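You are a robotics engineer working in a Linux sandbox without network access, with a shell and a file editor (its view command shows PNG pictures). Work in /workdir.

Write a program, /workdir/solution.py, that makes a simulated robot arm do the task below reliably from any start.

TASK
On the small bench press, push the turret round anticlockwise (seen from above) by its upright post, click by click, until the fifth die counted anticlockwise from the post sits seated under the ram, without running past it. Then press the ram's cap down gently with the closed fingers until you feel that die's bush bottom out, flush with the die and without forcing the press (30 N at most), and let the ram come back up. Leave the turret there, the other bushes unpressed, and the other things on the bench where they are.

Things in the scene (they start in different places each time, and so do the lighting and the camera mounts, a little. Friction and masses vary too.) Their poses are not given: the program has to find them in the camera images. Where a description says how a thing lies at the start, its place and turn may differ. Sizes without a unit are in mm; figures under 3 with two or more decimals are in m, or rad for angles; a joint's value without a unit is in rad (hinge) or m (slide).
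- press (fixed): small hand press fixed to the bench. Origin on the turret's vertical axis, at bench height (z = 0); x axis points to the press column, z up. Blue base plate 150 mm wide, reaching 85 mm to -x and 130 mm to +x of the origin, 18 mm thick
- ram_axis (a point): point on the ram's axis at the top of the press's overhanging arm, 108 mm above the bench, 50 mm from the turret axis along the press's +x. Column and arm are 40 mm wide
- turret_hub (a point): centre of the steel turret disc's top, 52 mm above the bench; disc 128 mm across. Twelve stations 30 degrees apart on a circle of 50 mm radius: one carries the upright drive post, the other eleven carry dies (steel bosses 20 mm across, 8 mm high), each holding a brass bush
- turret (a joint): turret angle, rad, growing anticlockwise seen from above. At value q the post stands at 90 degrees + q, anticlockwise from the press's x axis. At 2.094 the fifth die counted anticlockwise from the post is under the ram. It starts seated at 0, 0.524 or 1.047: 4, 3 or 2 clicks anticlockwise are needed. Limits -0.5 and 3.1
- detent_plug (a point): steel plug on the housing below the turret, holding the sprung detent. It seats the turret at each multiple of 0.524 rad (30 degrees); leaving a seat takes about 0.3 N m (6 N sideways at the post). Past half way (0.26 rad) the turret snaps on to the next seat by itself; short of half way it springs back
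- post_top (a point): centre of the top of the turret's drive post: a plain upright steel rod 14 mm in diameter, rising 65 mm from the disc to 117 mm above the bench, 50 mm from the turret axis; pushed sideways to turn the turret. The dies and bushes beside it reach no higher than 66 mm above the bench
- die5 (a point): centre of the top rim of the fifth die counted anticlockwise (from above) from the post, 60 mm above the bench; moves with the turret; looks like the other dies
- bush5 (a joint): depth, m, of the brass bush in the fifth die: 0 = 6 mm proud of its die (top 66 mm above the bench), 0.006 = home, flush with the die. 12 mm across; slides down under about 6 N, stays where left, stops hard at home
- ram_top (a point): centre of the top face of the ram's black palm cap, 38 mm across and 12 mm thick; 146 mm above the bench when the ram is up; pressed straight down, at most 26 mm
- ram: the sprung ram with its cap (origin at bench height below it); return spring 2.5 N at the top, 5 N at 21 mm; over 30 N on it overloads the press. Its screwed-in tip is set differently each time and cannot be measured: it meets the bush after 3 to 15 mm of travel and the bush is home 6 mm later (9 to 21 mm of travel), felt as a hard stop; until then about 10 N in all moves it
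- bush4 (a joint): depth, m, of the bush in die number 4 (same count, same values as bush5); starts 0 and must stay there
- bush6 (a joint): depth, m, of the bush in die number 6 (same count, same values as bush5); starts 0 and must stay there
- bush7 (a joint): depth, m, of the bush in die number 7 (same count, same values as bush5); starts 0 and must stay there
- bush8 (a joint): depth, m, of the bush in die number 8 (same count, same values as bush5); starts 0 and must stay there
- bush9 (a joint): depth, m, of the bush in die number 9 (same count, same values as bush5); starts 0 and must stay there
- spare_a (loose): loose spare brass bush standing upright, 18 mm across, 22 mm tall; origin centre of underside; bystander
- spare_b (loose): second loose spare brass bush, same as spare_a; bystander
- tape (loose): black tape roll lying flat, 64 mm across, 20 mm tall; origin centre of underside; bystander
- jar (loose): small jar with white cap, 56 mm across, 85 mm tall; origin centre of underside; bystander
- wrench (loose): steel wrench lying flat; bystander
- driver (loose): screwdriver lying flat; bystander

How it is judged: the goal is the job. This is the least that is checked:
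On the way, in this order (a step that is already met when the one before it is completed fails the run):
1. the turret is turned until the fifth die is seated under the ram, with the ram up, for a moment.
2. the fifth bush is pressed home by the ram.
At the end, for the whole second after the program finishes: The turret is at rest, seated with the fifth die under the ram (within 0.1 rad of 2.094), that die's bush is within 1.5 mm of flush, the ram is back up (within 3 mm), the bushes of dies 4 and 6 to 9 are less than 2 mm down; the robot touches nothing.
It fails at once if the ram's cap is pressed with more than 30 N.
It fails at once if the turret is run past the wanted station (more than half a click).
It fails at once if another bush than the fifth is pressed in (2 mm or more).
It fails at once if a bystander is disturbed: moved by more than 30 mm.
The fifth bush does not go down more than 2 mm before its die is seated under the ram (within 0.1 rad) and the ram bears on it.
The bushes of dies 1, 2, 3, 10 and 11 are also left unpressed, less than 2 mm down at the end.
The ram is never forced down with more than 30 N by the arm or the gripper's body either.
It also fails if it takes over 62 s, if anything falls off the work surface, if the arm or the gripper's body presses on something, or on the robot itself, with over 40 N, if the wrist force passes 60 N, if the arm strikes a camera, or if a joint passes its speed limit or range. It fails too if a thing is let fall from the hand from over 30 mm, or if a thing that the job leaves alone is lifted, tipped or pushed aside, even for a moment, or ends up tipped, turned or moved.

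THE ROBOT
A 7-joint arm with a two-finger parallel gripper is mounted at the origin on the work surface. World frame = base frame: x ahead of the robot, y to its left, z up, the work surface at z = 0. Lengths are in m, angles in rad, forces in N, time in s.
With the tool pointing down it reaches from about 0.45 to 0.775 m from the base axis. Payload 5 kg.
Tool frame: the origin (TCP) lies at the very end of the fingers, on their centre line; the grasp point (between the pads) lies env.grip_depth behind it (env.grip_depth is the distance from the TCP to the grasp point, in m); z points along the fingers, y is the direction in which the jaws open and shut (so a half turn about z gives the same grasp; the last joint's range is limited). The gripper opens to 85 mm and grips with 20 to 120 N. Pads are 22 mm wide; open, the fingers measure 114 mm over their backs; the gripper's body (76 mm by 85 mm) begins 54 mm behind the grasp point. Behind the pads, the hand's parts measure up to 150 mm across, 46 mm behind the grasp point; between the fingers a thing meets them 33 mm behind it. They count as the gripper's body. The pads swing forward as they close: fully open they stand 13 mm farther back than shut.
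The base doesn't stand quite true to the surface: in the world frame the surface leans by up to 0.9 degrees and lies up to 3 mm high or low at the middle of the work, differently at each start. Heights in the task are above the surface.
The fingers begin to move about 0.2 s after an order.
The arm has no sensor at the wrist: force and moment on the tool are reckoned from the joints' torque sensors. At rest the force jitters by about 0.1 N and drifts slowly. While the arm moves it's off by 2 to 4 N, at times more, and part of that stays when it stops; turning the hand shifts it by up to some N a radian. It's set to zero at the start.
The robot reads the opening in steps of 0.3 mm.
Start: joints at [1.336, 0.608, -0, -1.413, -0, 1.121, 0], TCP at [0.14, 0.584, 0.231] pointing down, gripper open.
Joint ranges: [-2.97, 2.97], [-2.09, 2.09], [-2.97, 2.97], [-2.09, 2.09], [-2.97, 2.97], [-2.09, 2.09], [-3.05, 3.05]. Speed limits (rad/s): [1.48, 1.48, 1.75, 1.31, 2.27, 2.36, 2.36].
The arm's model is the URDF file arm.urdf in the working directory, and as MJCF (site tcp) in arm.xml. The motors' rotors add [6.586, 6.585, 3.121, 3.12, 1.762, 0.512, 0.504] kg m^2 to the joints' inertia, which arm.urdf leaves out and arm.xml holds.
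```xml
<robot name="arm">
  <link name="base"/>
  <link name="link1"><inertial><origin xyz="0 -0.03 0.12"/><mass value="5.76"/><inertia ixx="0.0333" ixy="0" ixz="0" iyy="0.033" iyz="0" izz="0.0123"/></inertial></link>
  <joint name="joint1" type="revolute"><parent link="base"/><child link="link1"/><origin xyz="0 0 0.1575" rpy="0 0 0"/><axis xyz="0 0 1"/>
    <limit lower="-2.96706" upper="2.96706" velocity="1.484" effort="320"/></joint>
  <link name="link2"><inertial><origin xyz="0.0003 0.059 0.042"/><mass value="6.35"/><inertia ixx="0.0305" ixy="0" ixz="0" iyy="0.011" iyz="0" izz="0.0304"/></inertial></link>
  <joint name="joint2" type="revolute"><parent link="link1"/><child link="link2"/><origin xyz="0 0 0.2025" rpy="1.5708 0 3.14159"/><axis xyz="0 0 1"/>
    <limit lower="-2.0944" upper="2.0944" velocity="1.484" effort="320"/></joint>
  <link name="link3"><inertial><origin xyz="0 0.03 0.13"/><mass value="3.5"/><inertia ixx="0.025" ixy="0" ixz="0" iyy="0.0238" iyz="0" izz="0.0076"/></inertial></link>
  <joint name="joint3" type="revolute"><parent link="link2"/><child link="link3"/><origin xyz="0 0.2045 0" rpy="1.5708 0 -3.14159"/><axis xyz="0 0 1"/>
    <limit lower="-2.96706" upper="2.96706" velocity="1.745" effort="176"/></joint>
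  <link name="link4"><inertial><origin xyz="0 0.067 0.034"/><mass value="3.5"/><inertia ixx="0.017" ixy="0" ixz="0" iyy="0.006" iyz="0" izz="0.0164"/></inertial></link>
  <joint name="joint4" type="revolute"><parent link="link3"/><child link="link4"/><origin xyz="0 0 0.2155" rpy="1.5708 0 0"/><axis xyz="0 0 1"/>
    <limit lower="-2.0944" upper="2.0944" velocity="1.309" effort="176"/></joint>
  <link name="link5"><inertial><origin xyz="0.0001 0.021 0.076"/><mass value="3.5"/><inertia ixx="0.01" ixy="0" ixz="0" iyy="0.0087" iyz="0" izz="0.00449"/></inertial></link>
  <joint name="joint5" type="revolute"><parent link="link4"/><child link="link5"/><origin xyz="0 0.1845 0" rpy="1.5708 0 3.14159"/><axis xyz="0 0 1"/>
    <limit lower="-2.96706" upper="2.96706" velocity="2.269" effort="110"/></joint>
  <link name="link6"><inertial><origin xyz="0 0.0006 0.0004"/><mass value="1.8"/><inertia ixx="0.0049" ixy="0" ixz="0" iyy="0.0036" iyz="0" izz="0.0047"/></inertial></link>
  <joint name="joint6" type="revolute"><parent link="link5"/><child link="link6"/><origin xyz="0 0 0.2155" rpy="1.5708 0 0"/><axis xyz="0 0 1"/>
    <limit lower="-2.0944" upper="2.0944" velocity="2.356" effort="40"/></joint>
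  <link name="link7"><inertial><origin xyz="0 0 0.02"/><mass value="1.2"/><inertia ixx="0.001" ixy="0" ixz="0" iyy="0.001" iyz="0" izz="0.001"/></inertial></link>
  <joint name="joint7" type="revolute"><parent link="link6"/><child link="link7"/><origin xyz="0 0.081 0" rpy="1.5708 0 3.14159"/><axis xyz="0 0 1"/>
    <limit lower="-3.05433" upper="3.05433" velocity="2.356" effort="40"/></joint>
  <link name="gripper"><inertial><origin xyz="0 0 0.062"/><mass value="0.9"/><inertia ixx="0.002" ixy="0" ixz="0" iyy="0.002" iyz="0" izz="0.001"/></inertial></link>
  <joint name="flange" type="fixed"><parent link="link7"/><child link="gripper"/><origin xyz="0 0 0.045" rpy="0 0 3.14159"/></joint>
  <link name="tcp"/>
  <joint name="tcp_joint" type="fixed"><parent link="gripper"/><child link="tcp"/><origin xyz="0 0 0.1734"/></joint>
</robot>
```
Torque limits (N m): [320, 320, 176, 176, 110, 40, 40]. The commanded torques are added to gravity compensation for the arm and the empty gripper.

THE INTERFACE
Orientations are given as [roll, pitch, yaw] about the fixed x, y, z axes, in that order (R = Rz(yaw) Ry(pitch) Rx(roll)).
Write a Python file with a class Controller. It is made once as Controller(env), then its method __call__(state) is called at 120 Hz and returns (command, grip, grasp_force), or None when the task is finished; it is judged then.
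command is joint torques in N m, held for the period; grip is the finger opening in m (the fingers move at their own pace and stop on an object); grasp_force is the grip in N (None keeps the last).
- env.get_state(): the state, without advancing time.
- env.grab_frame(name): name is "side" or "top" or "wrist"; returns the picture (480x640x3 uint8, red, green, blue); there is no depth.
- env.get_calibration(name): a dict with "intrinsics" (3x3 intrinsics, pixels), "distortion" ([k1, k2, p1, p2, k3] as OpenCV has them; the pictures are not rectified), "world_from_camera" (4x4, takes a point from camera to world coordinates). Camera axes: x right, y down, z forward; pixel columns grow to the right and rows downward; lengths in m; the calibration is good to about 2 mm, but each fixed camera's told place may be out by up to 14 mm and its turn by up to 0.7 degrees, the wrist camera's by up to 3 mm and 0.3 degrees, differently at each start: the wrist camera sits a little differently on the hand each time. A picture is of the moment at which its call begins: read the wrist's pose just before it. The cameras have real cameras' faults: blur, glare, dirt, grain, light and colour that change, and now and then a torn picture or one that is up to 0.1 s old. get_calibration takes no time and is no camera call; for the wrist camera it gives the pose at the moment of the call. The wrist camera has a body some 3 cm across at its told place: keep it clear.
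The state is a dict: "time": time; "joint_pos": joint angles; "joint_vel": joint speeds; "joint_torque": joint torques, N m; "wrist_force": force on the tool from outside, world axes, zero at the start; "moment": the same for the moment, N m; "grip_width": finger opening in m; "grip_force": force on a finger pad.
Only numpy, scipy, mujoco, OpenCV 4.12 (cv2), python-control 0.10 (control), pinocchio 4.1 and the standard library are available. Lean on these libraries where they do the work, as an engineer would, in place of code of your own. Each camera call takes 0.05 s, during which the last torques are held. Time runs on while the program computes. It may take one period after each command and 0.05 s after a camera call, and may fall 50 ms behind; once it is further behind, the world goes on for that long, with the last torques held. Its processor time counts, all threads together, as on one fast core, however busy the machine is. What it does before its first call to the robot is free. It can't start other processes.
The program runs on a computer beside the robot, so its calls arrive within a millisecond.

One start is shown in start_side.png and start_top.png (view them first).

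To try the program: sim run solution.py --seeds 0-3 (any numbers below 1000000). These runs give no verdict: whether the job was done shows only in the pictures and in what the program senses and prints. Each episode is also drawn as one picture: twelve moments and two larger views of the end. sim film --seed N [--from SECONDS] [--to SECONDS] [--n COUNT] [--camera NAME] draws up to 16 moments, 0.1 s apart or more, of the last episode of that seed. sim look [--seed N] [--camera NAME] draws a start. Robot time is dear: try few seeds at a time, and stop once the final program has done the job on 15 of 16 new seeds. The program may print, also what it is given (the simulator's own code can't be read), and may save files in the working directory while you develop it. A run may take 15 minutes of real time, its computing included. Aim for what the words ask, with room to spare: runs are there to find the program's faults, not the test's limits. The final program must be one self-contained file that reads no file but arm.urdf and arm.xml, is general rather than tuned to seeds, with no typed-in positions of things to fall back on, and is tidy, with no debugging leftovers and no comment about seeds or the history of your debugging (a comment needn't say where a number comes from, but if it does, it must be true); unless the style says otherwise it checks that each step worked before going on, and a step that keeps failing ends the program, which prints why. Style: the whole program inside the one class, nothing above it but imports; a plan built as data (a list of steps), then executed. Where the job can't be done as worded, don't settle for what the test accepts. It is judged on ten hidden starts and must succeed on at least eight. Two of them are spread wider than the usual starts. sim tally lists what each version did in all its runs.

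View /workdir/start_side.png

View /workdir/start_top.png

```bash
cd /workdir; ls -la; cat arm.xml; sim --help; nproc
```

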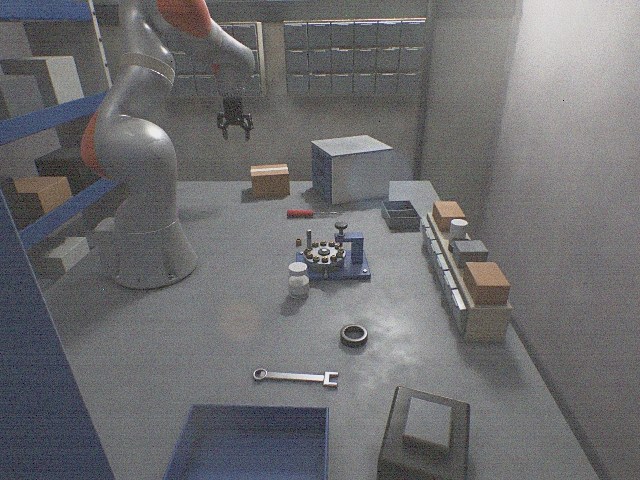

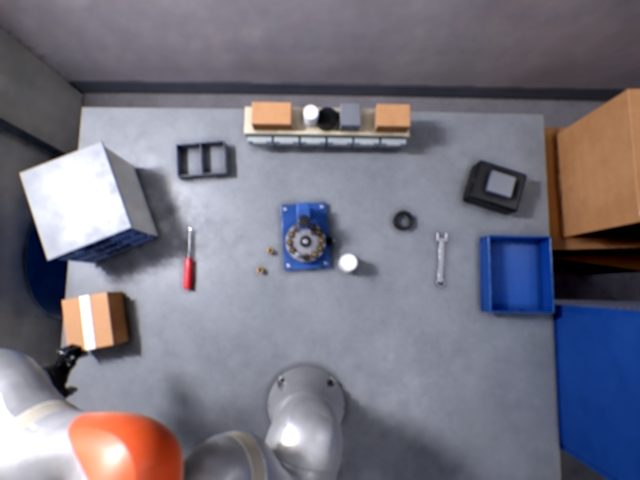

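```text
total 964
drwxr-xr-x  3 agent agent   4096 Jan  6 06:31 .
drwxr-xr-x 23 root  root    4096 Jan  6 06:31 ..
-rw-r--r--  1 agent agent   3293 Jan  1  1970 arm.urdf
-rw-r--r--  1 agent agent   2247 Jan  1  1970 arm.xml
drwxr-xr-x  2 agent agent   4096 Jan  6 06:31 pics
-rw-r--r--  1 agent agent 662362 Jan  1  1970 start_side.png
-rw-r--r--  1 agent agent 299849 Jan  1  1970 start_top.png
<mujoco model="arm">
  <compiler angle="radian" eulerseq="XYZ"/>
  <worldbody>
    <body name="link1" pos="0 0 0.1575" euler="0 0 0">
      <joint name="joint1" axis="0 0 1" range="-2.96706 2.96706" armature="6.59"/>
      <inertial pos="0 -0.03 0.12" mass="5.76" fullinertia="0.0333 0.033 0.0123 0 0 0"/>
      <body name="link2" pos="0 0 0.2025" euler="1.5708 0 3.14159">
        <joint name="joint2" axis="0 0 1" range="-2.0944 2.0944" armature="6.58"/>
        <inertial pos="0.0003 0.059 0.042" mass="6.35" fullinertia="0.0305 0.011 0.0304 0 0 0"/>
        <body name="link3" pos="0 0.2045 0" euler="1.5708 0 -3.14159">
          <joint name="joint3" axis="0 0 1" range="-2.96706 2.96706" armature="3.12"/>
          <inertial pos="0 0.03 0.13" mass="3.5" fullinertia="0.025 0.0238 0.0076 0 0 0"/>
          <body name="link4" pos="0 0 0.2155" euler="1.5708 0 0">
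            <joint name="joint4" axis="0 0 1" range="-2.0944 2.0944" armature="3.12"/>
            <inertial pos="0 0.067 0.034" mass="3.5" fullinertia="0.017 0.006 0.0164 0 0 0"/>
            <body name="link5" pos="0 0.1845 0" euler="1.5708 0 3.14159">
              <joint name="joint5" axis="0 0 1" range="-2.96706 2.96706" armature="1.76"/>
              <inertial pos="0.0001 0.021 0.076" mass="3.5" fullinertia="0.01 0.0087 0.00449 0 0 0"/>
              <body name="link6" pos="0 0 0.2155" euler="1.5708 0 0">
                <joint name="joint6" axis="0 0 1" range="-2.0944 2.0944" armature="0.512"/>
                <inertial pos="0 0.0006 0.0004" mass="1.8" fullinertia="0.0049 0.0036 0.0047 0 0 0"/>
                <body name="link7" pos="0 0.081 0" euler="1.5708 0 3.14159">
                  <joint name="joint7" axis="0 0 1" range="-3.05433 3.05433" armature="0.504"/>
                  <inertial pos="0 0 0.02" mass="1.2" fullinertia="0.001 0.001 0.001 0 0 0"/>
                  <body name="gripper" pos="0 0 0.045" euler="0 0 3.14159">
                    <inertial pos="0 0 0.062" mass="0.9" diaginertia="0.002 0.002 0.001"/>
                    <site name="tcp" pos="0 0 0.1734"/>
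                  </body>
                </body>
              </body>
            </body>
          </body>
        </body>
      </body>
    </body>
  </worldbody>
</mujoco>usage: sim [-h] {run,look,film,tally} ...

positional arguments:
  {run,look,film,tally}

options:
  -h, --help            show this help message and exit
4
```

```bash
cd /workdir; sim run --help; sim look --help; sim film --help; for s in 1 2 3 4 5 6 7 8; do sim look --seed $s --camera top; done; sim look --seed 1 --camera wrist; ls pics
```

```text
usage: sim run [-h] [--seeds SEEDS] [--film] program

positional arguments:
  program

options:
  -h, --help     show this help message and exit
  --seeds SEEDS
  --film
usage: sim look [-h] [--seed SEED] [--camera CAMERA]

options:
  -h, --help       show this help message and exit
  --seed SEED
  --camera CAMERA
usage: sim film [-h] [--seed SEED] [--from START] [--to STOP] [--n N]
                [--camera CAMERA]

options:
  -h, --help       show this help message and exit
  --seed SEED
  --from START
  --to STOP
  --n N
  --camera CAMERA
picture: /workdir/pics/look_1.png
picture: /workdir/pics/look_2.png
picture: /workdir/pics/look_3.png
picture: /workdir/pics/look_4.png
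picture: /workdir/pics/look_5.png
picture: /workdir/pics/look_6.png
picture: /workdir/pics/look_7.png
picture: /workdir/pics/look_8.png
picture: /workdir/pics/look_9.png
look_1.png
look_2.png
look_3.png
look_4.png
look_5.png
look_6.png
look_7.png
look_8.png
look_9.png
```

```bash
cd /workdir; python3 -c "
import cv2,numpy as np
ims=[cv2.imread(f'pics/look_{i}.png') for i in range(1,10)]
print([i.shape for i in ims])
c=[cv2.resize(i[110:350,160:480],None,fx=1.5,fy=1.5,interpolation=cv2.INTER_CUBIC) for i in ims[:8]]
cv2.imwrite('m.png',np.vstack([np.hstack(c[:4]),np.hstack(c[4:])]))
"
```

View /workdir/m.png

View /workdir/pics/look_9.png

```text
[(480, 640, 3), (480, 640, 3), (480, 640, 3), (480, 640, 3), (480, 640, 3), (480, 640, 3), (480, 640, 3), (480, 640, 3), (480, 640, 3)]
```

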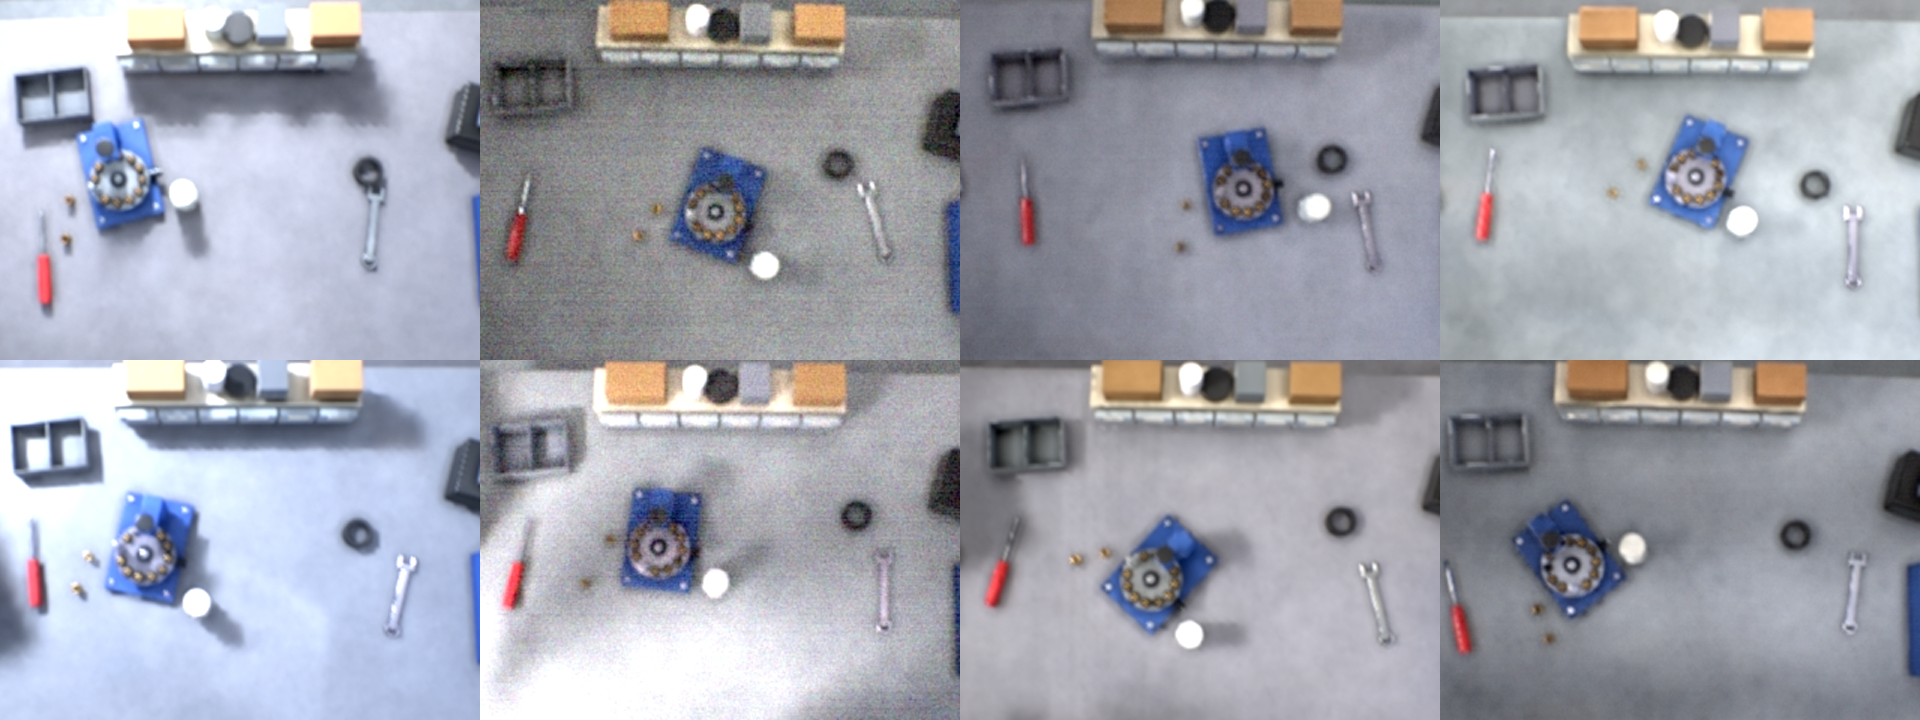

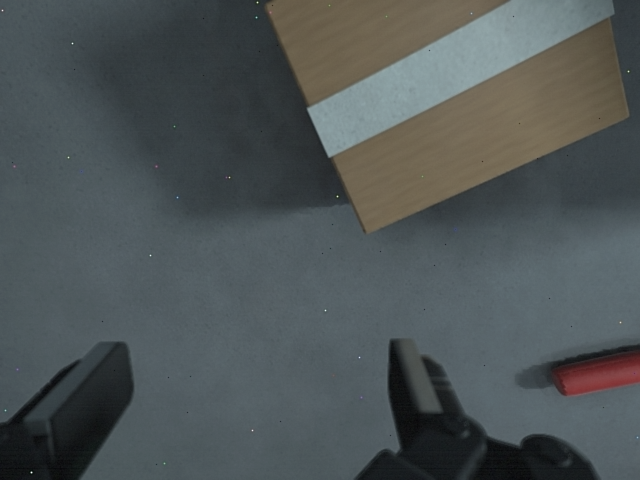

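```bash
cd /workdir; mkdir -p dev data; cat > dev/p0.py <<'E'
import numpy as np, mujoco
class Controller:
    def __init__(s, env):
        np.set_printoptions(precision=4, suppress=True)
        m=mujoco.MjModel.from_xml_path('arm.xml'); d=mujoco.MjData(m)
        st=env.get_state(); print(st, env.grip_depth)
        d.qpos[:]=st['joint_pos']; mujoco.mj_forward(m,d)
        T=np.eye(4); T[:3,:3]=d.site_xmat[0].reshape(3,3); T[:3,3]=d.site_xpos[0]; print(T)
        for n in ['top','side','wrist']:
            c=env.get_calibration(n); print(n,c)
        print(np.linalg.inv(T)@c['world_from_camera'])
    def __call__(s, st): return None
E
sim run dev/p0.py --seeds 1
```

```text
seed 1: ran (1.3 s)
  peaks (forces smoothed over 0.04 s; joint_speed as a share of its limit): {'wrist_N': 0.03, 'joint_speed': 0.0}
  printed:
    {'time': 0.0, 'joint_pos': array([ 1.336 ,  0.6083,  0.    , -1.4136,  0.    ,  1.1206, -0.    ]), 'joint_vel': array([-0.0005, -0.    ,  0.0006,  0.0005,  0.0004,  0.0005,  0.0003]), 'joint_torque': array([ -0.7417, -58.0382,  -0.7889,  23.9874,  -0.6425,   0.0103,
             0.0358]), 'wrist_force': array([0., 0., 0.]), 'moment': array([ 0.0043, -0.0098,  0.0029]), 'grip_force': 0.0, 'grip_width': 0.085374} 0.0187
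    [[ 0.2326  0.9726 -0.0003  0.1395]
     [ 0.9726 -0.2326 -0.0009  0.5833]
     [-0.001  -0.     -1.      0.2308]
     [ 0.      0.      0.      1.    ]]
    top {'intrinsics': array([[388.57,   0.  , 314.81],
           [  0.  , 388.52, 244.15],
           [  0.  ,   0.  ,   1.  ]]), 'distortion': array([-0.0498,  0.0519, -0.0003,  0.0008, -0.0152]), 'world_from_camera': array([[-0.0198, -0.9919,  0.1254,  0.3697],
           [-0.9998,  0.0206,  0.0051, -0.0198],
           [-0.0077, -0.1253, -0.9921,  1.2598],
           [ 0.    ,  0.    ,  0.    ,  1.    ]])}
    side {'intrinsics': array([[412.52,   0.  , 319.5 ],
           [  0.  , 412.52, 239.5 ],
           [  0.  ,   0.  ,   1.  ]]), 'distortion': array([-0.,  0.,  0.,  0.,  0.]), 'world_from_camera': array([[ 0.9986, -0.0204, -0.0485,  0.5831],
           [ 0.0336, -0.4624,  0.886 , -1.041 ],
           [-0.0406, -0.8864, -0.4611,  0.6295],
           [ 0.    ,  0.    ,  0.    ,  1.    ]])}
    wrist {'intrinsics': array([[434.75,   0.  , 322.44],
           [  0.  , 434.75, 251.31],
           [  0.  ,   0.  ,   1.  ]]), 'distortion': array([0.1531, 0.    , 0.    , 0.    , 0.    ]), 'world_from_camera': array([[ 0.9725, -0.2205, -0.0745,  0.1769],
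           [-0.2328, -0.9216, -0.3106,  0.658 ],
           [-0.0002,  0.3194, -0.9476,  0.3728],
           [ 0.    ,  0.    ,  0.    ,  1.    ]])}
    [[-0.0002 -0.9479 -0.3184  0.0812]
     [ 1.     -0.0001 -0.0002  0.019 ]
     [ 0.0002 -0.3184  0.9479 -0.142 ]
     [ 0.      0.      0.      1.    ]]
1 run
```

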